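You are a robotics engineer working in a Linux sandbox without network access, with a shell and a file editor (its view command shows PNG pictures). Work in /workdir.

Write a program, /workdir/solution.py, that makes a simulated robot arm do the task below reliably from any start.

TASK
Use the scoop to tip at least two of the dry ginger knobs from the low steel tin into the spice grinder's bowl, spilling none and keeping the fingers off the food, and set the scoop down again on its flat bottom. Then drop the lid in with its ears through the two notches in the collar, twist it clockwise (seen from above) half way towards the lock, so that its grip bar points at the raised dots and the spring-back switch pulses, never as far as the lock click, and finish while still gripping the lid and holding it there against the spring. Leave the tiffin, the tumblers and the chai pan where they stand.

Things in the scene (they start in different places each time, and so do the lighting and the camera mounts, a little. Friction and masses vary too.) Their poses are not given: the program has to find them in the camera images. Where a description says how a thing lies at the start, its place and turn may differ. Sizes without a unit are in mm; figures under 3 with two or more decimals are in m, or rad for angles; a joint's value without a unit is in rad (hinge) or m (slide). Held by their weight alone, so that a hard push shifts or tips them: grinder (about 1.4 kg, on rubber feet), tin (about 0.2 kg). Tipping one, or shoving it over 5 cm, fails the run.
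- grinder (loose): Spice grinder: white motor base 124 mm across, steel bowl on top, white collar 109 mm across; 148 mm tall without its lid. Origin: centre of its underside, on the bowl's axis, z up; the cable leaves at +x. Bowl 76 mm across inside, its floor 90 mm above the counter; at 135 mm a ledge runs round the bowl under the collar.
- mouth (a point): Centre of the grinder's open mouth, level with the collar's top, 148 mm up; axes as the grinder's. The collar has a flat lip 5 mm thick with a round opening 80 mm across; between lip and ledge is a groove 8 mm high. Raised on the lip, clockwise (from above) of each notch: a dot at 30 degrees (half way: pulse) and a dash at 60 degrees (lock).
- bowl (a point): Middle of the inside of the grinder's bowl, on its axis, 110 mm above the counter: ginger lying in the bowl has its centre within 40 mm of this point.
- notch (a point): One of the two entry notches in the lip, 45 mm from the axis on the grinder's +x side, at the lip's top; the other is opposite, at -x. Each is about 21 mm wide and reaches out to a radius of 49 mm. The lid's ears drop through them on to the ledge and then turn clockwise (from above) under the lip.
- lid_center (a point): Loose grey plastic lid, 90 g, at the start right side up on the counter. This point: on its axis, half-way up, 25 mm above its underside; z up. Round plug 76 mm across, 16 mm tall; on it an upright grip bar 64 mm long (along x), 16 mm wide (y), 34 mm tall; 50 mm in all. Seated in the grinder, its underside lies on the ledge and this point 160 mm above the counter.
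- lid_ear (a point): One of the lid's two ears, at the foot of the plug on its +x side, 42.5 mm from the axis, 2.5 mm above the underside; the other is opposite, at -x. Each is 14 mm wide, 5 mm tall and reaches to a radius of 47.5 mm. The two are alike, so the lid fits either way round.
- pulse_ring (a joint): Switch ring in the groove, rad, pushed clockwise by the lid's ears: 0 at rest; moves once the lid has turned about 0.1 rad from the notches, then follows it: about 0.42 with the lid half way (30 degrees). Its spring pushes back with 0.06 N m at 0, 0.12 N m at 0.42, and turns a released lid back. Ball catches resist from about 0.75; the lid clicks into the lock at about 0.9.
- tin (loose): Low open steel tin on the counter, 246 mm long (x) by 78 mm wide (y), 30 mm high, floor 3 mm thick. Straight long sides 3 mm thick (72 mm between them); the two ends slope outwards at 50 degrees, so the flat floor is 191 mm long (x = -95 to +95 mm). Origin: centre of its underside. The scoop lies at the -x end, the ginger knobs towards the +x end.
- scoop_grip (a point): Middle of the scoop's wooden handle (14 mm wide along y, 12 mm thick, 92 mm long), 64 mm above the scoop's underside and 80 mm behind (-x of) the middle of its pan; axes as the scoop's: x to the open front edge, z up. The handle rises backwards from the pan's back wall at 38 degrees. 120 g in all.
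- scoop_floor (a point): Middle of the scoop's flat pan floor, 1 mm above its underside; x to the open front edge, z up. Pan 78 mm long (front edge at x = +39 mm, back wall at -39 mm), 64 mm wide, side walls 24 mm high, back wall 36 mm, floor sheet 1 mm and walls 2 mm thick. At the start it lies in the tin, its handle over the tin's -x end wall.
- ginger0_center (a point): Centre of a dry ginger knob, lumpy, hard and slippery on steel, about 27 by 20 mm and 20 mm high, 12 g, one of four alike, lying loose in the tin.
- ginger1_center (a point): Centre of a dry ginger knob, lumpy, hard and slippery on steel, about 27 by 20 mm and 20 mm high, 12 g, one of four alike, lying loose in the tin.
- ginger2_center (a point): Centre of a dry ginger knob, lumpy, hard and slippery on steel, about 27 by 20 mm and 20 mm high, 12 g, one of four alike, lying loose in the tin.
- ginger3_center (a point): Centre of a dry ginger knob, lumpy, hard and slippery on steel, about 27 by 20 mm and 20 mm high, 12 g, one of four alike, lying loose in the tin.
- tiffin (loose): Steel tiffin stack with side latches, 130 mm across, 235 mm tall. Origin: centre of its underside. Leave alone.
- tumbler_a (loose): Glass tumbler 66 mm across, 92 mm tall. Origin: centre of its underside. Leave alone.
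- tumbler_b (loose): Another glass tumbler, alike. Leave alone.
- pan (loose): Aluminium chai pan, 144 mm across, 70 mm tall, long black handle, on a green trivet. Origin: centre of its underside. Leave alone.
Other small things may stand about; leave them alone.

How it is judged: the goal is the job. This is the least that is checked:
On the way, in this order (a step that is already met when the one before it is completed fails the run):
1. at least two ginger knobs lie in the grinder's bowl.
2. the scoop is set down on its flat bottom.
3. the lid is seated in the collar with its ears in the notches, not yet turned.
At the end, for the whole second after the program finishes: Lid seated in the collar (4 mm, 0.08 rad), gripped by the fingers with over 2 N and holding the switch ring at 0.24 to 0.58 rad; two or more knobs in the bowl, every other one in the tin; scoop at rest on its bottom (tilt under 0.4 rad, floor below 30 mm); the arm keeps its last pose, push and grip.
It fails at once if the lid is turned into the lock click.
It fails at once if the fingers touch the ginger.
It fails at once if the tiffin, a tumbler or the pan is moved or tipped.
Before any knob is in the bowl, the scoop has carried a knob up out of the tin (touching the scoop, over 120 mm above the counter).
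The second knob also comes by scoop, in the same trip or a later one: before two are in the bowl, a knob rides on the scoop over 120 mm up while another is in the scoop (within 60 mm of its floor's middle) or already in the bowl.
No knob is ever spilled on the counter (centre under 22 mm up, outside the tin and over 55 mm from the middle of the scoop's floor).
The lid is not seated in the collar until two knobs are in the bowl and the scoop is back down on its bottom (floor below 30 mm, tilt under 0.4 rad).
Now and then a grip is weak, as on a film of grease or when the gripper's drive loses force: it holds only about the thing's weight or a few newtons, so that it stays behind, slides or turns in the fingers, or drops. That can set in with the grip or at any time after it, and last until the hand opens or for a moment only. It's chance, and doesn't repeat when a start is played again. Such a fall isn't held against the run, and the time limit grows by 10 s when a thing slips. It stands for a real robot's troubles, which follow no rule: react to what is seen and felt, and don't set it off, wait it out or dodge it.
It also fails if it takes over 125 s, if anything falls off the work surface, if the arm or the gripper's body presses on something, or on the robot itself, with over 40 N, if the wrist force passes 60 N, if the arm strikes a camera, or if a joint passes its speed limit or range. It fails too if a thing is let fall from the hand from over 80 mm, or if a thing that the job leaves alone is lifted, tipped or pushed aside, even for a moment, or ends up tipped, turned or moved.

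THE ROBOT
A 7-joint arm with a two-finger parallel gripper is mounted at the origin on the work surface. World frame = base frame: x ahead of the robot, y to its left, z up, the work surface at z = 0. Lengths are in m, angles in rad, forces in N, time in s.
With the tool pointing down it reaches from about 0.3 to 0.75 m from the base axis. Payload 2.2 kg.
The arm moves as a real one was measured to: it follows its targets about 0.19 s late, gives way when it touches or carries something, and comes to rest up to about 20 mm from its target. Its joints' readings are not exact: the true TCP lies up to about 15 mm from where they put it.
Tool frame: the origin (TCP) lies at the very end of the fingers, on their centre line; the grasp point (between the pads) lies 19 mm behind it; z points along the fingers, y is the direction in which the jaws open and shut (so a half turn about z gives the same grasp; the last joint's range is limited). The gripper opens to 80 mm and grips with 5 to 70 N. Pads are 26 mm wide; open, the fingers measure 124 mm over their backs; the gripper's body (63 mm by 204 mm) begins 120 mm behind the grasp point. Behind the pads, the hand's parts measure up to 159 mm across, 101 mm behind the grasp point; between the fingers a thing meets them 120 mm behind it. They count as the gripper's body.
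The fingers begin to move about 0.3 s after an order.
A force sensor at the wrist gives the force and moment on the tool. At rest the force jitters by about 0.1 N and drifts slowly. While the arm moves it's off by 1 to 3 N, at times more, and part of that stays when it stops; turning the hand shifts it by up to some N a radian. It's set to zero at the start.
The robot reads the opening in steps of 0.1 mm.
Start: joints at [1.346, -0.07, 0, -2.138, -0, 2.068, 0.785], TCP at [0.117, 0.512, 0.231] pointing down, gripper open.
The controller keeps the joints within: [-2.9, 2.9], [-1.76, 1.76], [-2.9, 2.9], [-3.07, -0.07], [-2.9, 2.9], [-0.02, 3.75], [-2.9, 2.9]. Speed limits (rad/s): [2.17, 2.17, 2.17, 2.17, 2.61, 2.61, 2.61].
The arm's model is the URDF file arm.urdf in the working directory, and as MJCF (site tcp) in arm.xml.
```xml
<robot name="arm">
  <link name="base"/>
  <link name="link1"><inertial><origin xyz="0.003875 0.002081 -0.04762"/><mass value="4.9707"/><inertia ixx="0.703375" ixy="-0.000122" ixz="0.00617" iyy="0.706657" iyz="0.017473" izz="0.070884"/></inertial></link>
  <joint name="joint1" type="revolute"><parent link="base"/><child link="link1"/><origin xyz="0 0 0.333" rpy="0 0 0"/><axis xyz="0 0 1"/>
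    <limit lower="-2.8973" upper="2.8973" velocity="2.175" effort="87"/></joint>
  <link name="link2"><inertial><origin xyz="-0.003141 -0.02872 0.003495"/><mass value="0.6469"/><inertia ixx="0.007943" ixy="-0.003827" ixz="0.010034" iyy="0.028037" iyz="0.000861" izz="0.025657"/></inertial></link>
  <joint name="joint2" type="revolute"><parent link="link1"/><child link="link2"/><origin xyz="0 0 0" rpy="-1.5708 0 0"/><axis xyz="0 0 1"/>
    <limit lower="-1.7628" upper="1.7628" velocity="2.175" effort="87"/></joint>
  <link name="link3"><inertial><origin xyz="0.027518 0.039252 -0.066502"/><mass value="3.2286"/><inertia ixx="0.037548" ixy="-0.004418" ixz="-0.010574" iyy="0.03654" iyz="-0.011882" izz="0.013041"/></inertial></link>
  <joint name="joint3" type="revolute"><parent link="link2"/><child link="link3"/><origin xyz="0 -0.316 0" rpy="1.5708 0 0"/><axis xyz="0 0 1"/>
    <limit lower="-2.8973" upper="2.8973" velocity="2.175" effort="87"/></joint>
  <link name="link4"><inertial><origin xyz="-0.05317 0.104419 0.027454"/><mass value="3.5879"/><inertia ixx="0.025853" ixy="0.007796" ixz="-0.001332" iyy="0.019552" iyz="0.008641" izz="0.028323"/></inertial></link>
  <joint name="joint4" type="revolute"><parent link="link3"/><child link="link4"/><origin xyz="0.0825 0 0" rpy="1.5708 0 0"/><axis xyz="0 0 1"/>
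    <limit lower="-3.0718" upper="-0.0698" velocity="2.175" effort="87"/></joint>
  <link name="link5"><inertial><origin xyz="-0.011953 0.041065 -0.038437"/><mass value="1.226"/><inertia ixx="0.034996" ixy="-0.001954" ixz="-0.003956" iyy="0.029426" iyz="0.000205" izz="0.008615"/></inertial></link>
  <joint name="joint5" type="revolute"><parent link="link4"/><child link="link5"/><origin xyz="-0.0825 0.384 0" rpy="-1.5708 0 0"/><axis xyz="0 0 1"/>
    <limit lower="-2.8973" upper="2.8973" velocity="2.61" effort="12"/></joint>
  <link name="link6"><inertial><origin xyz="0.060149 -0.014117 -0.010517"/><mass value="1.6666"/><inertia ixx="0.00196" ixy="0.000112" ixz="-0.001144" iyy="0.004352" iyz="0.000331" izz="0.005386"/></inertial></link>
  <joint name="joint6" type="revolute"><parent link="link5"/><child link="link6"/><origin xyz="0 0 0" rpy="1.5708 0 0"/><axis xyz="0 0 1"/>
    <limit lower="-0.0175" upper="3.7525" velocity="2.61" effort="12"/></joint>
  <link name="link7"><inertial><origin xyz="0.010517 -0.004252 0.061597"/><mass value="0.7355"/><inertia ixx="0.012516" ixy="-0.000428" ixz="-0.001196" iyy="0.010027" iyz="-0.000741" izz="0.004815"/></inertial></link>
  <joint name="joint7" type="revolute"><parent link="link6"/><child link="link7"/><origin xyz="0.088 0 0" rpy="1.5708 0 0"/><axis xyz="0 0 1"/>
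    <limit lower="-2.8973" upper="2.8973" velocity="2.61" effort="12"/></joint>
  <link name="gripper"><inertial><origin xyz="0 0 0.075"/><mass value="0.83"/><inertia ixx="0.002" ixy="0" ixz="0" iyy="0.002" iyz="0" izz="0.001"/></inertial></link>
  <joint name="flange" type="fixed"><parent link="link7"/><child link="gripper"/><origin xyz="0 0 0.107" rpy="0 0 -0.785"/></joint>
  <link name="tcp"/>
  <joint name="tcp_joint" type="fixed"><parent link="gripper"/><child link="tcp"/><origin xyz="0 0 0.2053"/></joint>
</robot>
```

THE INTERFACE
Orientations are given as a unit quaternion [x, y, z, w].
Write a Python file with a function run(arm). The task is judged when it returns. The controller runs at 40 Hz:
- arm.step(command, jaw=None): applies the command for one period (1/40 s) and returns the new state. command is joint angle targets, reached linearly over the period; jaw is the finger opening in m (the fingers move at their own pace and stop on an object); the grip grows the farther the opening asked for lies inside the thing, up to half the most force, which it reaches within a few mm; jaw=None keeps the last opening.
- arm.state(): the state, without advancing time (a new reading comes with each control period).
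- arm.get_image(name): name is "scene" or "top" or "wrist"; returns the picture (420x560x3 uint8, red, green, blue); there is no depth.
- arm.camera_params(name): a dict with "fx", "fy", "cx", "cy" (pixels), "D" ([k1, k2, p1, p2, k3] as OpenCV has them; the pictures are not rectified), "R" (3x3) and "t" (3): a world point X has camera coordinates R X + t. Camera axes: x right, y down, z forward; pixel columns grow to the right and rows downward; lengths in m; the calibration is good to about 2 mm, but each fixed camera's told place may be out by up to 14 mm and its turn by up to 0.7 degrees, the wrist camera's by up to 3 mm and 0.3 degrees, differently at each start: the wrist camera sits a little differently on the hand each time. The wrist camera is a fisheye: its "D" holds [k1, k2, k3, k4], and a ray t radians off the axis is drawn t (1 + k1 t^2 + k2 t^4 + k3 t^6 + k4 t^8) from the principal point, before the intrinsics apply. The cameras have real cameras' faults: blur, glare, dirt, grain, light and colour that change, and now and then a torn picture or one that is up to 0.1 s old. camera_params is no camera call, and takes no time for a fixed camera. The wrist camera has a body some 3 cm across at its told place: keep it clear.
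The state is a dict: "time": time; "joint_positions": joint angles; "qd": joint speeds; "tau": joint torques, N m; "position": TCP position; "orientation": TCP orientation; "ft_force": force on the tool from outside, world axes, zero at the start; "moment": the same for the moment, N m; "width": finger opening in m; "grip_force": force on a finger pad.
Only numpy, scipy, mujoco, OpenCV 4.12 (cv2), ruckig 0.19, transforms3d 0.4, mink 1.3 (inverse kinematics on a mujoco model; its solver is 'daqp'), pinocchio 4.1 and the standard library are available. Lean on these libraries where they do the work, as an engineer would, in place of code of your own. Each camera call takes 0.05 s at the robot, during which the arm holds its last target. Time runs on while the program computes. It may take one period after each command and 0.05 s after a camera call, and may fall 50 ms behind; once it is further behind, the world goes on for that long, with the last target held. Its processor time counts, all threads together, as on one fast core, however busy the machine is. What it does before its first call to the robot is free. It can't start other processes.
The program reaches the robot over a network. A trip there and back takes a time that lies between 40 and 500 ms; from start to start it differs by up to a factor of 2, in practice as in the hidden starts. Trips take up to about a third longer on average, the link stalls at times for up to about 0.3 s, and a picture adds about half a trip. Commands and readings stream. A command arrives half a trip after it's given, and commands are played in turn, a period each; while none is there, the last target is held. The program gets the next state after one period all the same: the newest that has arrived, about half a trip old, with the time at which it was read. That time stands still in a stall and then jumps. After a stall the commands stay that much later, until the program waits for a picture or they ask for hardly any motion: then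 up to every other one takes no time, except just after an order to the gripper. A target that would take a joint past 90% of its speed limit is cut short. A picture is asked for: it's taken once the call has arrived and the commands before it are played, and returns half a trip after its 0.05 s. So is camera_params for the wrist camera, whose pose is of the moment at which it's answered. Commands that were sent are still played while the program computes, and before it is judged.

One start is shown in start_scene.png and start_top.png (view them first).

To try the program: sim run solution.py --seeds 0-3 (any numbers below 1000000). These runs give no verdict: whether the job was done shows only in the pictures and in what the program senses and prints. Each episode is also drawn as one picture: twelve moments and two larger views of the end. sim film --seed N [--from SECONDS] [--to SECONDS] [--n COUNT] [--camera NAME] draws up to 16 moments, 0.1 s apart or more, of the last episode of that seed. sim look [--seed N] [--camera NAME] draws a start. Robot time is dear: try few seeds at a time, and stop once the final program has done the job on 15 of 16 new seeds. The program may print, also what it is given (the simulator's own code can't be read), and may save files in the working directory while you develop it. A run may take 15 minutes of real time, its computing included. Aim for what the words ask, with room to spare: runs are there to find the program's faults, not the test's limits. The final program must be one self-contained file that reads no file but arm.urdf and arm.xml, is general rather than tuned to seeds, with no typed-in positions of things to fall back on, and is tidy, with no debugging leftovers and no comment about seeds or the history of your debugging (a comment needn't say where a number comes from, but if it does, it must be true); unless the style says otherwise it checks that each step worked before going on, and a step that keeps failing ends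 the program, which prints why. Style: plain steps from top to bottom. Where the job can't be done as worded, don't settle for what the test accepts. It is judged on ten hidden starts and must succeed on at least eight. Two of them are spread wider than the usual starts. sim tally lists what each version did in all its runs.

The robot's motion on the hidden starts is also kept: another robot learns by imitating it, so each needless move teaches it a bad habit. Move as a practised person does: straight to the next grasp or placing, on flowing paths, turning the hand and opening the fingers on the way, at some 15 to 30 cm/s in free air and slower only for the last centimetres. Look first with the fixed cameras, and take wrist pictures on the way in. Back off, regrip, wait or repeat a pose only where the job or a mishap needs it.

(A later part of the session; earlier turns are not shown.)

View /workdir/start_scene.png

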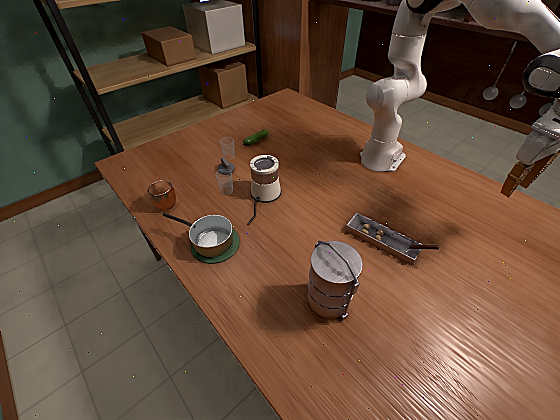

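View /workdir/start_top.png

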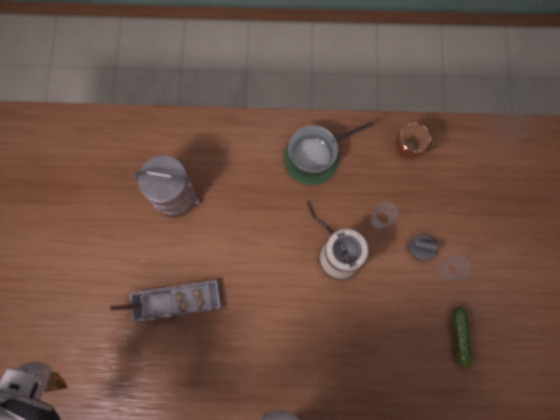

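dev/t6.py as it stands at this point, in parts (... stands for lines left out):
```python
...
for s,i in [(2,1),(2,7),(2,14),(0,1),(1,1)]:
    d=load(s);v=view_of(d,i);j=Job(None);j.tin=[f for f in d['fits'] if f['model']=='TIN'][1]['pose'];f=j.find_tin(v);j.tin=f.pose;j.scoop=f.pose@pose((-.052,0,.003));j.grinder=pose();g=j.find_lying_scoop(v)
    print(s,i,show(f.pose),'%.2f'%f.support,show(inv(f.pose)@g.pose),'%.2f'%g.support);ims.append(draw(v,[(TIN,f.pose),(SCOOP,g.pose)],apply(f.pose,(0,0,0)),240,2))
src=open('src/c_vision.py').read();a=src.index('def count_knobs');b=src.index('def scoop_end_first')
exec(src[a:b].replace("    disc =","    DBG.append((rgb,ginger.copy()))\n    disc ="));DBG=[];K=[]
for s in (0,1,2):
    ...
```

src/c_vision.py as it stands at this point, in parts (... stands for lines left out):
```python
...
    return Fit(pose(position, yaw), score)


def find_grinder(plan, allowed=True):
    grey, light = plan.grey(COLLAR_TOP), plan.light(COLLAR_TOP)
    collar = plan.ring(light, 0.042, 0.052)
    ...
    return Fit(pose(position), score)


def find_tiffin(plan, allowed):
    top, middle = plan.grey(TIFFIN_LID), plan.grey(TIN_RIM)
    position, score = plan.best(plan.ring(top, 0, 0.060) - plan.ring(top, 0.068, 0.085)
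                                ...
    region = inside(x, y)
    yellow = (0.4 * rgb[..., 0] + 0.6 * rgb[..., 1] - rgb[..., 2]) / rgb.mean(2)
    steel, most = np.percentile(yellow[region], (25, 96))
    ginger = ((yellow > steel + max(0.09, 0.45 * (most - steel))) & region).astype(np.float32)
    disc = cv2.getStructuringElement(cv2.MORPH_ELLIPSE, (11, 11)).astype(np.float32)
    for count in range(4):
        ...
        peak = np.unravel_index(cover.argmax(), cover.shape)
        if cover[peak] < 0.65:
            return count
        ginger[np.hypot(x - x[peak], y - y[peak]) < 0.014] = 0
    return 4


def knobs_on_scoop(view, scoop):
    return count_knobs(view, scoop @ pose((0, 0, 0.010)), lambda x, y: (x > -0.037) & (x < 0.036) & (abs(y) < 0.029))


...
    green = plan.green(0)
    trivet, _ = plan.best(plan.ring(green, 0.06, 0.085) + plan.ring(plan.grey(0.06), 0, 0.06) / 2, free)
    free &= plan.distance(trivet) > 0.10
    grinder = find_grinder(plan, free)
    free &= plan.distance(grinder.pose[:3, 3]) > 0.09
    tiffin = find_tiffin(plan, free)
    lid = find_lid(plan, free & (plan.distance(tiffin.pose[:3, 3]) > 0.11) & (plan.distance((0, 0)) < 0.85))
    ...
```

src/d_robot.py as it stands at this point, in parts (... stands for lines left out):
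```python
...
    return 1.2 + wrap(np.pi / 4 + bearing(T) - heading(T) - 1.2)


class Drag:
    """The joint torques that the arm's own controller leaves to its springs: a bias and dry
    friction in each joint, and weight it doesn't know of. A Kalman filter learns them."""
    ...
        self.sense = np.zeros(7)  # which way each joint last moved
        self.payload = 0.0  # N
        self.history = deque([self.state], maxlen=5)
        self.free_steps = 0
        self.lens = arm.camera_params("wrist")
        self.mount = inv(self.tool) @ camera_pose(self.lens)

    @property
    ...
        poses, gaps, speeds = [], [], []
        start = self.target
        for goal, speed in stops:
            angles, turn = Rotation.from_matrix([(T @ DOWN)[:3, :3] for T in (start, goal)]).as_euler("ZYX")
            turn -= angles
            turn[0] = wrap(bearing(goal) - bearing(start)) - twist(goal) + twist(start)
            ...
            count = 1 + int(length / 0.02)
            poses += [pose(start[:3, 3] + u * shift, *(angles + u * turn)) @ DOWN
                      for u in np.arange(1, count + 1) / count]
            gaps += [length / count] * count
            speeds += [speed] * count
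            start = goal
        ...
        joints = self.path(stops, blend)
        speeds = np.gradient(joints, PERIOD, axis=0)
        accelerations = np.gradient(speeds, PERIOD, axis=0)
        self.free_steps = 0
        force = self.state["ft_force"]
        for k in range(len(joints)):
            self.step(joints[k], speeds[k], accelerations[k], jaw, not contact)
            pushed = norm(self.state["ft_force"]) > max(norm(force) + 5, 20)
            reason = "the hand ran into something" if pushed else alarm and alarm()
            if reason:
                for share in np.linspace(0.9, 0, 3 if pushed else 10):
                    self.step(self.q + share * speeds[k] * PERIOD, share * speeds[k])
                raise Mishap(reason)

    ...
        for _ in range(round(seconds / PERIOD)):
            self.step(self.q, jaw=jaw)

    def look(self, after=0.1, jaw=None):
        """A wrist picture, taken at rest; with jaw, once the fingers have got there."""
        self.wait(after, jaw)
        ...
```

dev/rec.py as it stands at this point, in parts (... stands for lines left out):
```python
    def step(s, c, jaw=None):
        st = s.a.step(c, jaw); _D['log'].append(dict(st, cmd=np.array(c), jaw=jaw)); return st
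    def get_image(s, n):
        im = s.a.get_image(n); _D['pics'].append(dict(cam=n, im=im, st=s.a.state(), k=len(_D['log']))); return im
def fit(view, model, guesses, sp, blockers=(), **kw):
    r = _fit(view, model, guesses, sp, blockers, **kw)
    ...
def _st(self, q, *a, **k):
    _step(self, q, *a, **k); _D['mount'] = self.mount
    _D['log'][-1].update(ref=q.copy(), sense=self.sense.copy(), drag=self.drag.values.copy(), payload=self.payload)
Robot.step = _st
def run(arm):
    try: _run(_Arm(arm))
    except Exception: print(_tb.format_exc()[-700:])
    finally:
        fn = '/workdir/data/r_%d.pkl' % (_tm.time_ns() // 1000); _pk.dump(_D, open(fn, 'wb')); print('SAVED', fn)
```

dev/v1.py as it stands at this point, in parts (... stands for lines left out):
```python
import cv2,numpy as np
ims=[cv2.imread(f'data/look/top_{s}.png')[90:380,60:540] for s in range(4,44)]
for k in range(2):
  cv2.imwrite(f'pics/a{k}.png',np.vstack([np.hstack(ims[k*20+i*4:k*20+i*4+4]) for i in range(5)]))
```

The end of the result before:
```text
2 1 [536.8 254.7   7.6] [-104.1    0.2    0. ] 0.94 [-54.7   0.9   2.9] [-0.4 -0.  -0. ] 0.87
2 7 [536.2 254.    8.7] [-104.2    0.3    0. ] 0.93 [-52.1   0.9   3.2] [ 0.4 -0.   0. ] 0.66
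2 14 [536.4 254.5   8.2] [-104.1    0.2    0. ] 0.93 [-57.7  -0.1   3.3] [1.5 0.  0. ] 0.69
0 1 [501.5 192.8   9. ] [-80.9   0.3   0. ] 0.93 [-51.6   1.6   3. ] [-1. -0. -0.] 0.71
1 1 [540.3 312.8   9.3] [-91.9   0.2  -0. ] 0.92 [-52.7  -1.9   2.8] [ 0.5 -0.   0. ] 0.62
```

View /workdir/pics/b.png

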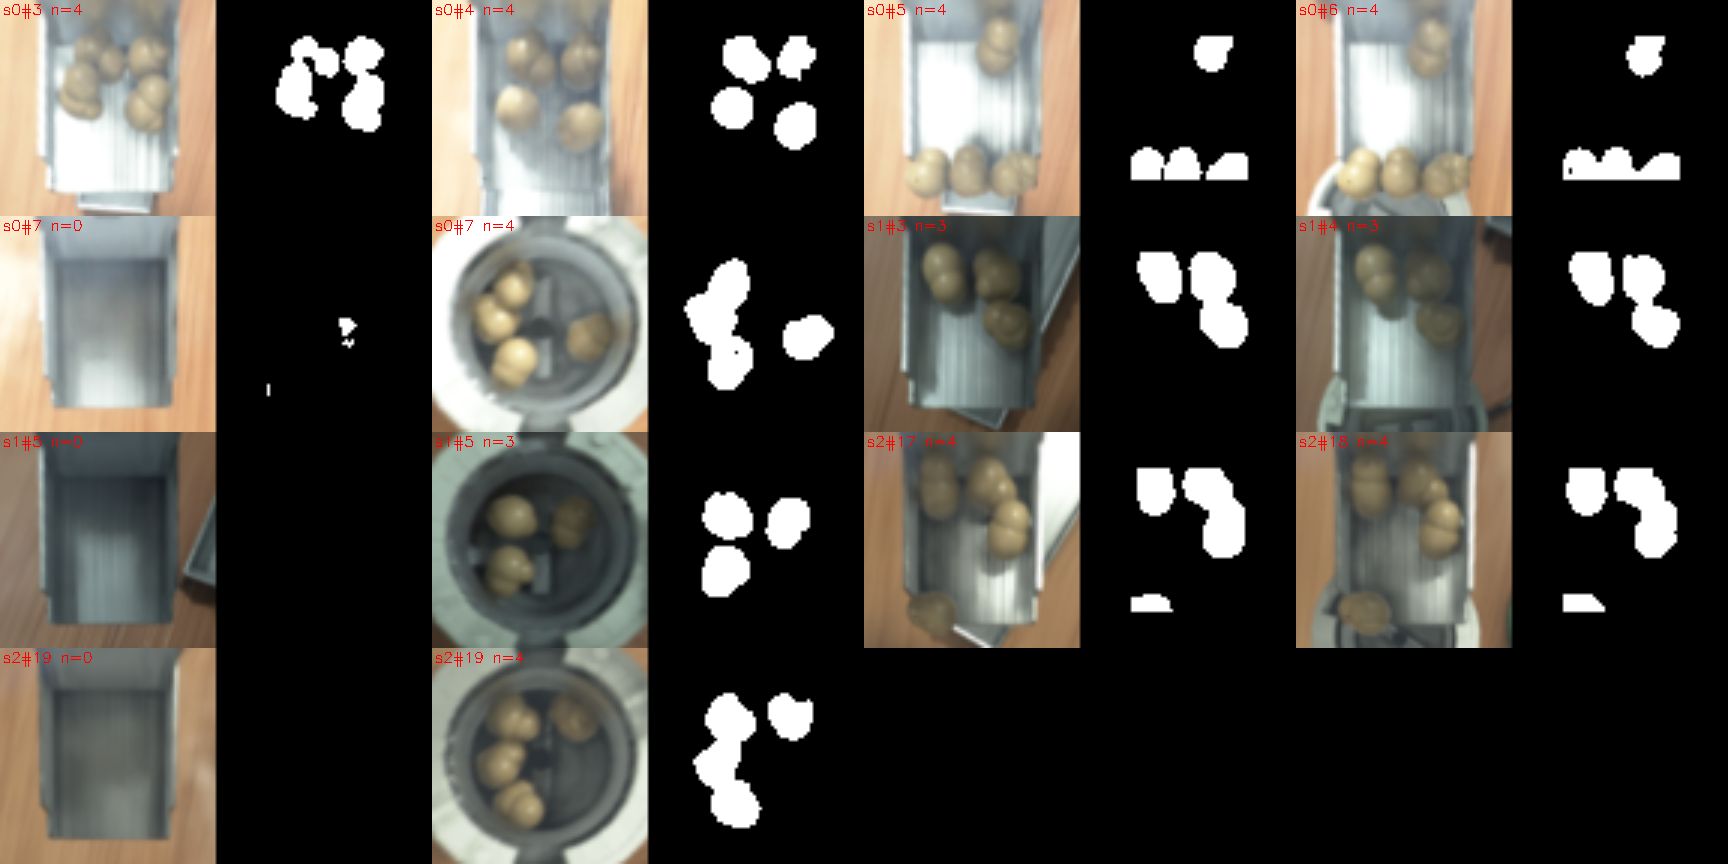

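```bash
cd /workdir; python - <<'E'
s=open('src/c_vision.py').read()
s=s.replace("max(0.09, 0.45","max(0.12, 0.45").replace("y - y[peak]) < 0.014]","y - y[peak]) < 0.016]").replace("(x < 0.036)","(x < 0.038)")
open('src/c_vision.py','w').write(s)
s=open('src/d_robot.py').read()
s=s.replace('''class Drag:''','''def between(A, B, shares):
    """Tool poses on the straight way from A to B, turning the way round that the last joint can."""
    start, end = Rotation.from_matrix([(T @ DOWN)[:3, :3] for T in (A, B)]).as_euler("ZYX")
    end[0] = start[0] + wrap(bearing(B) - bearing(A)) - twist(B) + twist(A)
    return [pose(A[:3, 3] + u * (B[:3, 3] - A[:3, 3]), *(start + u * (end - start))) @ DOWN for u in shares]


class Drag:''')
a=s.index("            angles, turn = Rotation");b=s.index("            gaps += [length")
s=s[:a]+'''            turn = Rotation.from_matrix((inv(start) @ goal)[:3, :3]).magnitude()
            length = max(norm(goal[:3, 3] - start[:3, 3]), 0.12 * turn, 0.001)
            count = 1 + int(length / 0.02)
            poses += between(start, goal, np.arange(1, count + 1) / count)
'''+s[b:]
s=s.replace('''            if reason:
''','''            if reason:
                self.alarmed_at = self.tool
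''').replace('''        self.free_steps = 0
        self.lens''','''        self.free_steps = 0
        self.alarmed_at = self.tool
        self.lens''')
open('src/d_robot.py','w').write(s)
E
cat > src/f_job.py <<'E'
# ---------------------------------------------------------------- the job

OPEN = 0.040
JAW_TIME = 0.7  # from the order until the fingers have opened or shut
SCOOP_WEIGHT, LID_WEIGHT = 1.4, 0.9
POUR_LIP = -0.016  # the scoop's front edge, from the middle of the mouth
LID_GRIP = pose((0, 0, 0.025)) @ DOWN
PULSE = 30 * DEG
SEEN, WELL_SEEN = 0.42, 0.55  # the support from which a fit counts, and needs no second opinion


def attempt(what, step, mend=None, tries=4):
    """Do a step, mending things and starting it again after a mishap."""
    for number in range(1, tries + 1):
        try:
            if number > 1 and mend:
                mend()
            return step()
        except Mishap as mishap:
            print(f"{what}, try {number}: {mishap}")
    raise Failure(f"{what} went wrong {tries} times")


def best(*fits):
    return max(fits, key=lambda found: found.support)


class Job:
    """What is known of the scene, in the frame of the arm's own readings, and the steps."""

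    def __init__(self, robot):
        self.robot = robot
        self.tin = self.scoop = self.grinder = self.lid = self.tiffin = self.room = None
        self.view = None  # the last wrist picture
        self.hold = None  # how the scoop is to be held
        self.grip = None  # the tool's pose in the frame of what it holds
        self.in_bowl = 0  # None from tipping until they are counted

    # ---- moving, gripping and looking

    @property
    def held(self):
        return self.robot.tool @ inv(self.grip)

    @property
    def counter(self):
        return self.tin[2, 3]

    def dropped(self):
        return self.robot.empty and "it slipped out of the fingers"

    def slackened(self):
        return not self.robot.firm and "the grip went weak"

    def carry(self, *stops, **options):
        """Move what is held through the stops."""
        self.robot.move(*((T @ self.grip, speed) for T, speed in stops), **{"alarm": self.dropped, **options})

    def over_grinder(self, start, goal, radius, point=(0, 0, 0)):
        """Tool stops between two poses that lift a point of the tool's frame over the
        grinder wherever it would pass within the radius of its axis."""
        top = self.grinder[2, 3] + COLLAR_TOP + 0.028
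        way = between(start, goal, np.linspace(0, 1, 21))
        near = [T for T in way if norm(apply(T, point)[:2] - self.grinder[:2, 3]) < radius]
        return [(raised(T, top - apply(T, point)[2]), FREE) for T in near[:1] + near[1:][-1:]
                if apply(T, point)[2] < top]

    def travel(self, goal):
        """With an open hand, up off whatever it let go of and on to a pose."""
        here, stops = self.robot.target, []
        if apart(here, goal) > 0.08:
            up = backed_off(here, 0.085)
            stops = [(up, FREE), *self.over_grinder(up, goal, 0.12)]
        self.robot.move(*stops, (goal, FREE), jaw=OPEN, blend=0.6)

    def see(self, what, find, **options):
        """The pose that find() makes out in a wrist picture; a poor picture is taken again."""
        for _ in range(3):
            self.view = self.robot.look(**options)
            found = find(self.view)
            if found.support > SEEN:
                return found.pose
            options = {}
        raise Mishap(f"{what} can't be made out")

    def grasp(self, model, thing, weight):
        """Shut the fingers on a thing, anew if the grip is weak, and see how it sits in them."""
        robot = self.robot
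        for _ in range(3):
            view = robot.look(JAW_TIME, jaw=0.0)
            if robot.firm:
                break
            missed = robot.empty
            self.release()
            if missed:
                raise Mishap("the fingers closed on nothing")
        else:
            raise Mishap("the fingers get no firm hold")
        taken = inv(thing) @ robot.tool
        self.grip = pose((taken[0, 3], 0, taken[2, 3]), pitch=pitch_of(taken)) @ DOWN
        robot.payload = weight
        found = fit(view, model, [self.held], [0.0015, 0.002, 0.001, 0, 0, 0.5 * DEG])
        if found.support > SEEN:
            self.grip = inv(found.pose) @ robot.tool

    def release(self):
        self.robot.payload, self.grip = 0.0, None
        self.robot.wait(JAW_TIME - 0.15, OPEN)

    # ---- finding things in wrist pictures

    def find_tin(self, view):
        """The tin, up to a few centimetres from where it is thought to be."""
        plan = Plan(view, self.tin[:3, 3], 0.2, 0.003, self.counter)
        yaws = heading(self.tin) + np.array([-4, -2, 0, 2, 4]) * DEG
        rough = find_tin(plan, yaws, plan.distance(self.tin[:3, 3]) < 0.065).pose
        guesses = [rough @ pose((x, 0, z)) for x in np.arange(-0.024, 0.025, 0.008) for z in (-0.008, 0.008)]
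        return fit(view, TIN, guesses, spread(0.004, 0.007, DEG, 0.3 * DEG))

    def find_collar(self, view, blockers=(), error=0.0):
        offsets = np.arange(-error, error + 1e-6, 0.008)
        guesses = [pose((x, y, 0)) @ self.grinder for x in offsets for y in offsets]
        return fit(view, COLLAR, guesses, spread(0.004, 0.005, 2 * DEG, 0.2 * DEG), blockers)

    def in_tin(self, T):
        return np.all(abs(apply(inv(self.tin), T[:3, 3])[:2]) < (0.11, 0.03))

    def bare_counter(self, plan):
        """The places in a plan that the tin and the grinder leave free."""
        x, y, _ = apply(inv(self.tin), np.dstack([plan.x, plan.y, 0 * plan.x])).transpose(2, 0, 1)
        return ((abs(x) > 0.15) | (abs(y) > 0.065)) & (plan.distance(self.grinder[:3, 3]) > 0.09)

    def find_lying_scoop(self, view):
        """Flat where it was left, else anywhere along the tin, else on the counter near by."""
        found = fit(view, SCOOP, [self.scoop], [0.004, 0.002, 0.0015, 0, 0, DEG])
        if found.support > WELL_SEEN:
            return found
        along_tin = [self.tin @ pose((x, 0, TIN_FLOOR)) for x in np.arange(-0.055, 0.06, 0.008)]
        plan = Plan(view, self.scoop[:3, 3], 0.24, 0.004, self.counter)
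        pan = find_scoop_pan(plan, self.bare_counter(plan)).pose
        on_counter = [pan @ pose(yaw=yaw) for yaw in np.arange(0, 360, 8) * DEG]
        elsewhere = best(fit(view, SCOOP, along_tin, [0.004, 0.002, 0.002, 0, 2 * DEG, DEG]),
                         fit(view, SCOOP, on_counter, spread(0.005, 0.003, 3 * DEG)))
        return elsewhere if elsewhere.support > max(found.support + 0.05, 0.5) else found

    def find_held(self, view, model, pitches, slides):
        """Where it was gripped, else turned about the fingertips or slid along them."""
        found = fit(view, model, [self.held], [0.0015, 0.001, 0.0015, 0, 0.7 * DEG, 0.5 * DEG])
        if found.support > WELL_SEEN + 0.1:
            return found
        pivot = self.robot.tool @ pose((0, 0, -0.01))
        guesses = [pivot @ pose(slide, pitch=-pitch * DEG) @ inv(pivot) @ self.held
                   for pitch in pitches for slide in slides]
        slipped = fit(view, model, guesses, [0.003, 0.001, 0.004, 0, 2.5 * DEG, 0.5 * DEG])
        return slipped if slipped.support > found.support + 0.12 else found

    def find_held_scoop(self, view):
        return self.find_held(view, SCOOP, range(-15, 80, 5), [(0, 0, 0), (0.010, 0, 0.008)])

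    def find_held_lid(self, view):
        return self.find_held(view, LID, range(-24, 25, 8), [(0, 0, z) for z in (-0.007, 0, 0.007, 0.014)])

    def find_lying_lid(self, view, reach=0.07):
        """Right side up within reach of where it is thought to be: on the counter or in the collar."""
        plan = Plan(view, self.lid[:3, 3], reach + 0.07, 0.003 + reach / 200, self.counter)
        allowed = self.bare_counter(plan) & (plan.distance(self.lid[:3, 3]) < reach)
        found = Fit(self.lid, 0.0)
        if apart(self.lid, self.grinder) < reach:
            guesses = [T for z in (LEDGE, COLLAR_TOP) for T in every_turn(raised(self.grinder, z))]
            found = fit(view, LID, guesses, spread(0.004, 0.003, 3 * DEG, 3 * DEG))
        for _ in range(3):
            if found.support > WELL_SEEN or not allowed.any():
                break
            rough = find_lid(plan, allowed).pose
            allowed &= plan.distance(rough[:3, 3]) > 0.05
            found = best(found, fit(view, LID, every_turn(rough), spread(0.003, 0.006, 3 * DEG)))
        return Fit(facing_out(found.pose), found.support)

    # ---- getting to the scoop

    def look_round(self):
        layout = survey(self.robot.look_from_top())
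        if layout is None:
            raise Mishap("the tin, the grinder and the lid can't all be made out")
        self.tin, self.grinder, self.lid, self.tiffin, self.room = layout
        self.scoop = self.tin @ pose((SCOOP_START, 0, TIN_FLOOR))

    def above_handle(self):
        self.hold = choose_hold(self.robot, self.scoop, self.tin, self.tiffin, self.grinder)
        return backed_off(self.scoop @ handle_grip(self.hold), 0.11)

    def go_to_scoop(self):
        """Over the handle, where the wrist camera tells how far off the top camera was."""
        self.robot.move((self.above_handle(), FREE), jaw=OPEN, blend=0.7)
        tin = self.see("the tin", self.find_tin)
        error = upright(tin) @ inv(self.tin)
        self.grinder, self.lid, self.tiffin, self.scoop = (
            error @ T for T in (self.grinder, self.lid, self.tiffin, self.scoop))
        self.room[..., :2] = self.room[..., :2] @ error[:2, :2].T + error[:2, 3]
        self.tin = tin
        found = self.find_lying_scoop(self.view)
        self.scoop = found.pose if found.support > SEEN else self.see("the scoop", self.find_lying_scoop)

    # ---- filling the bowl

    def fill_bowl(self):
        for _ in range(4):
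            if self.in_bowl >= 2:
                return
            if self.grip is None:
                self.take_scoop()
            count = self.load_scoop()
            if count + self.in_bowl >= 2:
                self.pour()
        if self.in_bowl < 2:
            raise Failure("the scoop doesn't bring two knobs into the bowl")

    def take_scoop(self):
        tool = self.scoop @ handle_grip(self.hold, self.hold.roll)
        self.robot.move((backed_off(tool, 0.03), CARRY), (tool, NEAR))
        self.grasp(SCOOP, self.scoop, SCOOP_WEIGHT)

    def see_held_scoop(self):
        """Updates the scoop's pose in the fingers; returns how far it has turned there."""
        scoop = self.see("the scoop in the fingers", self.find_held_scoop)
        self.grip = inv(scoop) @ self.robot.tool
        return abs(pitch_of(self.grip) - self.hold.lean)

    def check_scoop(self):
        if self.see_held_scoop() > 15 * DEG:
            raise Mishap("the scoop turned in the fingers")

    def load_scoop(self):
        """Push the scoop under the knobs and lift it out. Returns how many are on it."""
        start, _, height = apply(inv(self.tin) @ self.held, (SCOOP_LIP, 0, 0))
        if height > 0.015 or not self.in_tin(self.held):
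            start = self.enter_tin()
        self.carry(*stroke(self.tin, start, self.hold), blend=0.4, contact=True, alarm=self.slackened)
        self.check_scoop()
        if self.slackened():
            raise Mishap(self.slackened())
        return knobs_on_scoop(self.view, self.held)

    def enter_tin(self):
        """Bring the scoop down into the tin's near end, nose first. Returns where its lip is."""
        self.fly_scoop(lip_at(self.tin, -0.02, 0.06, 5 * DEG + self.hold.dip, self.hold.sway))
        self.check_scoop()
        found = fit(self.view, TIN, [self.tin], spread(0.005, 0.002, 2 * DEG), placed(self.held, SCOOP_COVER))
        if found.support > SEEN:
            self.tin = found.pose
        self.carry(*((lip_at(self.tin, -0.03, z, 17 * DEG, self.hold.sway / 2), NEAR) for z in (0.035, TIN_FLOOR)),
                   contact=True)
        return -0.02

    def fly_scoop(self, goal, *last_stops):
        """Carry the scoop to a pose, clear of the tin's rim and the grinder, and on through more stops."""
        here, tool = self.robot.target, goal @ self.grip
        up = raised(here, max(self.counter + 0.075 - self.held[2, 3], 0))
        above = raised(tool, max(self.counter + 0.075 - goal[2, 3], 0))
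        stops = [(up, CARRY), *self.over_grinder(up, above, 0.125, inv(self.grip)[:3, 3]), (above, FREE)]
        self.robot.move(*stops * bool(apart(here, tool) > 0.02), (tool, CARRY),
                        *((T @ self.grip, speed) for T, speed in last_stops),
                        blend=0.6, contact=bool(last_stops), alarm=self.dropped)

    def aim_at_mouth(self, error):
        found = self.find_collar(self.view, placed(self.held, SCOOP_COVER), error)
        if found.support > WELL_SEEN:
            self.grinder = found.pose
        return found.support > WELL_SEEN

    def pour(self):
        """Carry the scoop, nose up, to the mouth, tip it over its lip and count what went in."""
        def lip(x, z, pitch):
            return lip_at(pose(apply(self.grinder, (0, 0, COLLAR_TOP)), yaw), x, z, pitch)

        self.aim_at_mouth(0.008)
        yaw = pouring_heading(self.robot, self.grinder, self.held, self.grip)
        self.carry((lip(POUR_LIP, 0.042, -18 * DEG), CARRY), blend=0.7)
        for _ in range(3):
            self.check_scoop()
            if self.aim_at_mouth(0.016):
                break
        else:
            raise Mishap("the grinder's mouth can't be made out")
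        self.in_bowl = None
        for steepness in (38 * DEG, 52 * DEG):
            self.carry((lip(POUR_LIP, 0.02, -6 * DEG), NEAR), (lip(POUR_LIP, 0.012, 8 * DEG), NEAR),
                       (lip(POUR_LIP, 0.009, steepness), 0.06), (lip(POUR_LIP, 0.014, steepness), 0.015),
                       (lip(POUR_LIP - 0.01, 0.028, steepness - 8 * DEG), CARRY),
                       (lip(-0.062, 0.038, 32 * DEG - self.hold.lean), CARRY))
            if self.see_held_scoop() > 15 * DEG or not knobs_on_scoop(self.view, self.held):
                break
        self.aim_at_mouth(0.0)
        self.in_bowl = knobs_in_bowl(self.view, self.grinder)
        print(f"{self.in_bowl} knobs in the bowl")

    def lay_scoop(self, place=None):
        """Put the scoop down, by default on the nearest bare counter, and let go. One that hangs nose
        down in the fingers is stood on its lip, as flat as the hand allows, and settles as they open."""
        if place is None:
            place = at_height(resting_place(self.room, self.held, self.grip, self.tiffin, self.grinder), self.counter)
        landing = lip_at(place, SCOOP_LIP, 0, max(self.hold.lean - pitch_of(self.grip) - 20 * DEG, 0))
        self.fly_scoop(raised(landing, 0.018), (raised(landing, -0.004), TOUCH))
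        self.scoop = place
        self.release()

    def let_go_of_scoop(self):
        """After a mishap: lay the scoop down if it is in the air, and note where to look for it."""
        robot = self.robot
        if self.grip is None:
            return
        view = robot.look()
        if robot.empty:
            self.scoop = at_height(upright(robot.alarmed_at @ inv(self.grip)), self.counter)
            return self.release()
        found = self.find_held_scoop(view)
        if found.support > SEEN:
            self.grip = inv(found.pose) @ robot.tool
        if apply(self.held, (SCOOP_LIP, 0, 0))[2] < self.counter + 0.012:
            self.scoop = at_height(upright(self.held), self.counter + TIN_FLOOR * self.in_tin(self.held))
            self.release()
        elif apart(self.held, self.tin) < 0.11:
            self.lay_scoop(self.tin @ pose((SCOOP_START + 0.008, 0, TIN_FLOOR)))
        else:
            self.lay_scoop()

    def recover_scoop(self):
        """Let go of the scoop, count the bowl if that is still due, and get over the handle again."""
        self.let_go_of_scoop()
        if self.in_bowl is None:
            self.travel(pose(self.grinder[:3, 3], heading(self.robot.tool)) @ pose((-0.07, 0, 0.2)) @ DOWN)
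            self.grinder = self.see("the bowl", lambda view: self.find_collar(view, error=0.016))
            self.in_bowl = knobs_in_bowl(self.view, self.grinder)
        for _ in range(2):
            expected = self.scoop
            self.travel(self.above_handle())
            if self.in_tin(expected):
                self.tin = self.see("the tin", self.find_tin)
            self.scoop = self.see("the scoop", self.find_lying_scoop)
            if self.in_bowl >= 2 or apart(self.scoop, expected) < 0.03 and abs(heading(inv(expected) @ self.scoop)) < 0.3:
                return

    def put_scoop_away(self):
        if self.grip is not None:
            self.lay_scoop()
            self.scoop = self.see("the scoop, flat on the counter,", self.find_lying_scoop, after=0.0)

    # ---- the lid

    @property
    def seated(self):
        return apart(self.held, self.grinder) < 0.008 and self.held[2, 3] < self.grinder[2, 3] + LEDGE + 0.005

    def close_grinder(self):
        if self.grip is None:
            self.take_lid()
        if not self.seated:
            self.seat_lid()
        self.pulse()

    def take_lid(self):
        for _ in range(2):
            expected = facing_out(self.lid)
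            self.travel(raised(expected, 0.075) @ LID_GRIP)
            self.lid = self.see("the lid", self.find_lying_lid)
            if apart(self.lid, expected) < 0.05:
                break
        self.lid = turned_like(self.lid, expected)
        self.robot.move((raised(self.lid, 0.035) @ LID_GRIP, CARRY), (self.lid @ LID_GRIP, NEAR))
        self.grasp(LID, self.lid, LID_WEIGHT)

    def see_lid_and_collar(self, error=0.0):
        """One picture of both, so that the camera's and the arm's errors cancel."""
        def find_both(view):
            lid = self.find_held_lid(view)
            if lid.support > SEEN:
                self.grip = inv(lid.pose) @ self.robot.tool
            collar = self.find_collar(view, placed(self.held, LID_COVER), error)
            return Fit(collar.pose, min(collar.support - 0.1, lid.support + 0.1))
        self.grinder = self.see("the lid or the collar", find_both)

    def seat_lid(self):
        """Carry the lid over the mouth and lower it through the notches on to the ledge."""
        self.grinder = facing_out(self.grinder, np.clip(np.pi / 4 - twist(self.held), -0.3, 1.0))
        here = self.robot.target
        up = raised(here, max(self.counter + 0.125 - self.held[2, 3], 0.01))
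        above = raised(self.grinder, COLLAR_TOP + 0.024) @ self.grip
        self.robot.move((up, FREE), *self.over_grinder(up, above, 0.13, inv(self.grip)[:3, 3]), (above, FREE),
                        blend=0.6, alarm=self.dropped)
        self.see_lid_and_collar(0.016)
        for nudge in (0, 0, 0.0015, -0.0015):
            aim = self.grinder @ pose((nudge, 0, 0))
            self.carry((raised(aim, COLLAR_TOP + 0.006), NEAR), (raised(aim, LEDGE - 0.004), 0.04), contact=True)
            self.robot.wait_until_still()
            if self.seated:
                return
            print("the lid came down on the lip")
            self.see_lid_and_collar()
        raise Mishap("the lid doesn't drop through the notches")

    def turn_lid(self, angle):
        """Turn the seated lid to an angle clockwise from the notches, pressing it lightly down."""
        grinder = turned_like(self.grinder, self.held @ pose(yaw=PULSE / 2))
        self.carry((pose((*self.held[:2, 3], grinder[2, 3] + LEDGE - 0.003), heading(grinder) - angle), 0.08),
                   contact=True)

    def pulse(self):
        """Twist the lid half way to the lock; the picture and the switch's spring must both confirm it."""
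        robot = self.robot
        if self.slackened():
            raise Mishap(self.slackened())
        slack = robot.state["moment"][2]
        self.turn_lid(PULSE)
        self.grinder = self.see("the collar", lambda view: self.find_collar(view, placed(self.held, LID_COVER)))
        turned, spring = -wrap(heading(self.held) - heading(self.grinder), np.pi), robot.state["moment"][2] - slack
        print(f"lid turned {turned / DEG:.0f} degrees against {spring:.2f} N m")
        if self.slackened():
            raise Mishap(self.slackened())
        if not self.seated or abs(turned - PULSE) > 6 * DEG or spring < 0.05:
            raise Mishap("the lid isn't holding the switch half way")

    def recover_lid(self):
        """After a mishap: take a fresh grip on a seated lid, or look for one that is lost."""
        robot = self.robot
        if self.grip is not None and not robot.empty:
            if self.seated:
                self.turn_lid(0.0)
                robot.wait_until_still()
                self.lid = self.held
                self.release()
            return
        if self.grip is not None:
            self.lid = at_height(upright(robot.alarmed_at @ inv(self.grip)), self.counter)
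            self.release()
        here = robot.target
        if here[2, 3] < self.counter + 0.15 or apart(here, self.grinder) < 0.08:
            robot.move((raised(here, 0.07), CARRY), jaw=OPEN)
        self.lid = self.see("the lid, right side up,", lambda view: self.find_lying_lid(view, 0.3))


def facing_out(T, turn=0.0):
    """Of the two ways round that are alike, the one nearer to a turn from straight away from the base."""
    return turned_like(T, pose(yaw=bearing(T) + turn))


def turned_like(T, other):
    """Of the two ways round that are alike, the one nearer to another pose's heading."""
    return T @ pose(yaw=np.pi * (abs(wrap(heading(T) - heading(other))) > np.pi / 2))


def run(arm):
    job = Job(Robot(arm))
    try:
        attempt("looking round", job.look_round)
        attempt("going to the scoop", job.go_to_scoop, tries=2)
        attempt("filling the bowl", job.fill_bowl, job.recover_scoop)
        attempt("laying the scoop down", job.put_scoop_away, job.recover_scoop)
        attempt("closing and pulsing", job.close_grinder, job.recover_lid, tries=5)
    except Failure as failure:
        print(f"stopped: {failure}")
E
python - <<'E'
s=open('/workdir/src/d_robot.py').read()
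s=s.replace('''    def look(self''','''    def wait_until_still(self):
        """Until the readings, which come late, show that the last move has ended."""
        self.wait(0.25)
        for _ in range(40):
            self.step(self.q)
            if self.history[-1]["time"] > self.history[0]["time"] and abs(self.state["qd"]).max() < 0.01:
                return

    def look(self''')
open('/workdir/src/d_robot.py','w').write(s)
s=open('/workdir/dev/rec.py').read()
s=s.replace("k=len(_D['log'])))","k=len(_D['log']), where=[f.name for f in _tb.extract_stack()[-6:-1]], job={k: (v.copy() if hasattr(v,'copy') else tuple(v) if k=='hold' and v else v) for k, v in vars(_J[0]).items() if k in ('tin','scoop','grinder','lid','tiffin','grip','hold')}))")
s=s.replace("Robot.step = _st","Robot.step = _st\n_J=[]; _ji=Job.__init__\ndef _init(self,r): _ji(self,r); _J.append(self)\nJob.__init__=_init")
s=s.replace("    finally:\n","    finally:\n        print('hold', np.round(np.array(_J[0].hold or [0]*5)/[1,DEG,DEG,DEG,DEG],3), 'weak', [round(l['time'],1) for a,l in zip(_D['log'],_D['log'][1:]) if l['width']<.02 and abs(l['width']-a['width'])<2e-4 and 0<l['grip_force']<20][::12])\n")
open('/workdir/dev/rec.py','w').write(s)
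E
cat > dev/t7.py <<'E'
from pv import *
P=pickle.load(open(sorted(glob.glob('data/p0*'))[0],'rb'))['top_p'];ims=[]
import lib
for n in ('find_tin','find_grinder','find_lid','find_tiffin'):
    def mk(f):
        def g(*a): r=f(*a);S.append(r.support);return r
        return g
    setattr(lib,n,mk(getattr(lib,n)))
for s in range(4,44):
    S=[];im=cv2.imread(f'data/look/top_{s}.png');v=View(im[...,::-1].copy(),P,camera_pose(P));t=time.process_time();L=survey(v);t=time.process_time()-t
    print(s,'%.2f'%t,' '.join('%.2f'%x for x in S),'%.0f'%(heading(L.tin)/DEG),'gr %.0f'%(heading(L.grinder)/DEG),apply(inv(L.tin),L.tiffin[:3,3])[:2]*1e3,end=' | ' if s%2==0 else '\n')
    a=draw(v,[(TIN,L.tin),(COLLAR,L.grinder),(LID,L.lid),(TIFFIN,L.tiffin)],(.6,0,0),380,1)[90:330];ims.append(a)
sheet(ims,5)
for s in (0,1,2): print([round(l['moment'][2],2) for l in load(s)['log'][-160::6]],load(s)['pics'][-1]['st']['moment'][2])
E
python dev/t7.py | sed 's/np.float64//g'
```

View /workdir/pics/a.png

```text
4 1.52 0.64 1.36 1.03 0.88 -107 gr -30 [-145.9  222.6] | 5 1.42 0.69 1.50 1.13 0.94 -103 gr -10 [-146.2  205.8]
6 1.29 0.57 1.38 0.94 0.84 -97 gr -10 [-104.4  182.2] | 7 1.31 0.53 1.36 0.94 0.83 -85 gr -22 [-43.3 213.7]
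8 1.39 0.67 1.41 1.09 0.88 -92 gr 19 [-262.3  214.1] | 9 1.26 0.65 1.29 1.00 0.75 -75 gr 20 [-44.9 151. ]
10 1.34 0.68 1.42 1.14 0.83 -82 gr -22 [-115.4  232.4] | 11 1.38 0.57 1.29 0.96 1.01 -107 gr -31 [-238.4  179.5]
12 1.48 0.60 1.42 0.96 0.84 -102 gr -18 [-176.5  119.1] | 13 1.52 0.62 1.31 1.00 0.79 -109 gr -13 [-220.2   98. ]
14 1.43 0.60 1.42 1.04 0.94 -84 gr 20 [-53.2 254. ] | 15 1.43 0.59 1.40 1.01 0.79 -99 gr -30 [-46.5 224.6]
16 1.44 0.61 1.36 0.98 0.77 -83 gr -13 [-160.8  327.3] | 17 1.53 0.67 1.45 1.11 0.85 -89 gr -11 [-56.2 290.2]
18 1.41 0.70 1.50 1.09 0.88 -95 gr -30 [-70.6 153.2] | 19 1.53 0.66 1.39 1.02 0.88 -89 gr -26 [-101.6  164.8]
20 1.57 0.67 1.56 1.17 1.00 -68 gr 8 [-135.  252.] | 21 1.57 0.54 1.37 0.89 0.83 -97 gr -18 [269.2 260.5]
22 1.55 0.52 1.39 1.11 0.91 -82 gr 4 [-80.2 240.8] | 23 1.46 0.59 1.29 0.91 0.66 -101 gr -22 [-117.2  145.1]
24 1.44 0.53 1.32 0.88 0.74 -107 gr -2 [-229.  159.] | 25 1.37 0.58 1.30 1.04 0.84 -82 gr -9 [-164.   227.3]
26 1.54 0.71 1.38 1.17 1.00 -102 gr 11 [-240.8   51.6] | 27 1.46 0.59 1.31 0.99 0.85 -102 gr -12 [-129.3  223.9]
28 1.41 0.55 1.34 0.99 0.80 -80 gr -32 [ 32.3 233.3] | 29 1.56 0.50 1.28 1.05 0.66 -101 gr -19 [-245.8  200.3]
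30 1.54 0.65 1.51 1.12 0.97 -104 gr 3 [-154.9  200.2] | 31 1.49 0.57 1.35 0.92 0.84 -98 gr 1 [-94.1 139.8]
32 1.42 0.47 1.31 0.84 0.89 -84 gr -10 [-119.9  300.5] | 33 1.45 0.52 1.39 0.95 0.85 -93 gr -19 [-67.3 144.6]
34 1.42 0.49 1.23 0.83 0.69 -76 gr 9 [-12.1 347.2] | 35 1.53 0.63 1.37 1.09 0.88 -79 gr 23 [-71.7 193.8]
36 1.45 0.64 1.34 1.05 0.89 -72 gr -1 [-96.3 306.6] | 37 1.39 0.68 1.33 1.11 0.91 -104 gr 10 [-115.2  131.4]
38 1.36 0.62 1.38 1.02 0.94 -93 gr 4 [-29.6 269.2] | 39 1.40 0.68 1.08 1.17 0.85 -98 gr -9 [-170.8  184. ]
40 1.32 0.63 1.38 1.05 0.87 -98 gr -28 [-92.1 231.8] | 41 1.49 0.51 1.31 0.97 0.93 -89 gr 18 [-229.   156.8]
42 1.52 0.63 1.39 0.92 0.95 -77 gr 14 [381.6 183.4] | 43 1.37 0.57 1.33 1.03 0.82 -102 gr 14 [-164.7  178.3]
[(-0.05), (-0.05), (-0.05), (-0.04), (-0.03), (-0.02), (-0.05), (-0.04), (-0.04), (-0.04), (-0.04), (-0.03), (-0.03), (-0.04), (-0.03), (-0.03), (-0.03), (-0.04), (-0.03), (-0.04), (-0.02), (-0.01), (0.04), (0.04), (0.04), (0.06), (0.05)] 0.07992484193811976
[(-0.01), (-0.01), (-0.01), (-0.01), (-0.02), (0.01), (-0.0), (0.0), (0.01), (-0.01), (0.0), (-0.0), (-0.0), (0.0), (-0.01), (0.0), (-0.0), (0.0), (0.0), (-0.0), (0.01), (0.07), (0.09), (0.09), (0.09), (0.11), (0.09)] 0.09976925656750259
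[(-0.0), (-0.0), (-0.01), (-0.0), (-0.02), (-0.04), (-0.02), (-0.01), (-0.0), (-0.01), (-0.01), (-0.0), (-0.01), (-0.02), (-0.01), (-0.02), (-0.0), (-0.01), (-0.01), (0.0), (0.01), (0.06), (0.09), (0.1), (0.09), (0.11), (0.11)] 0.10505797694671791
```

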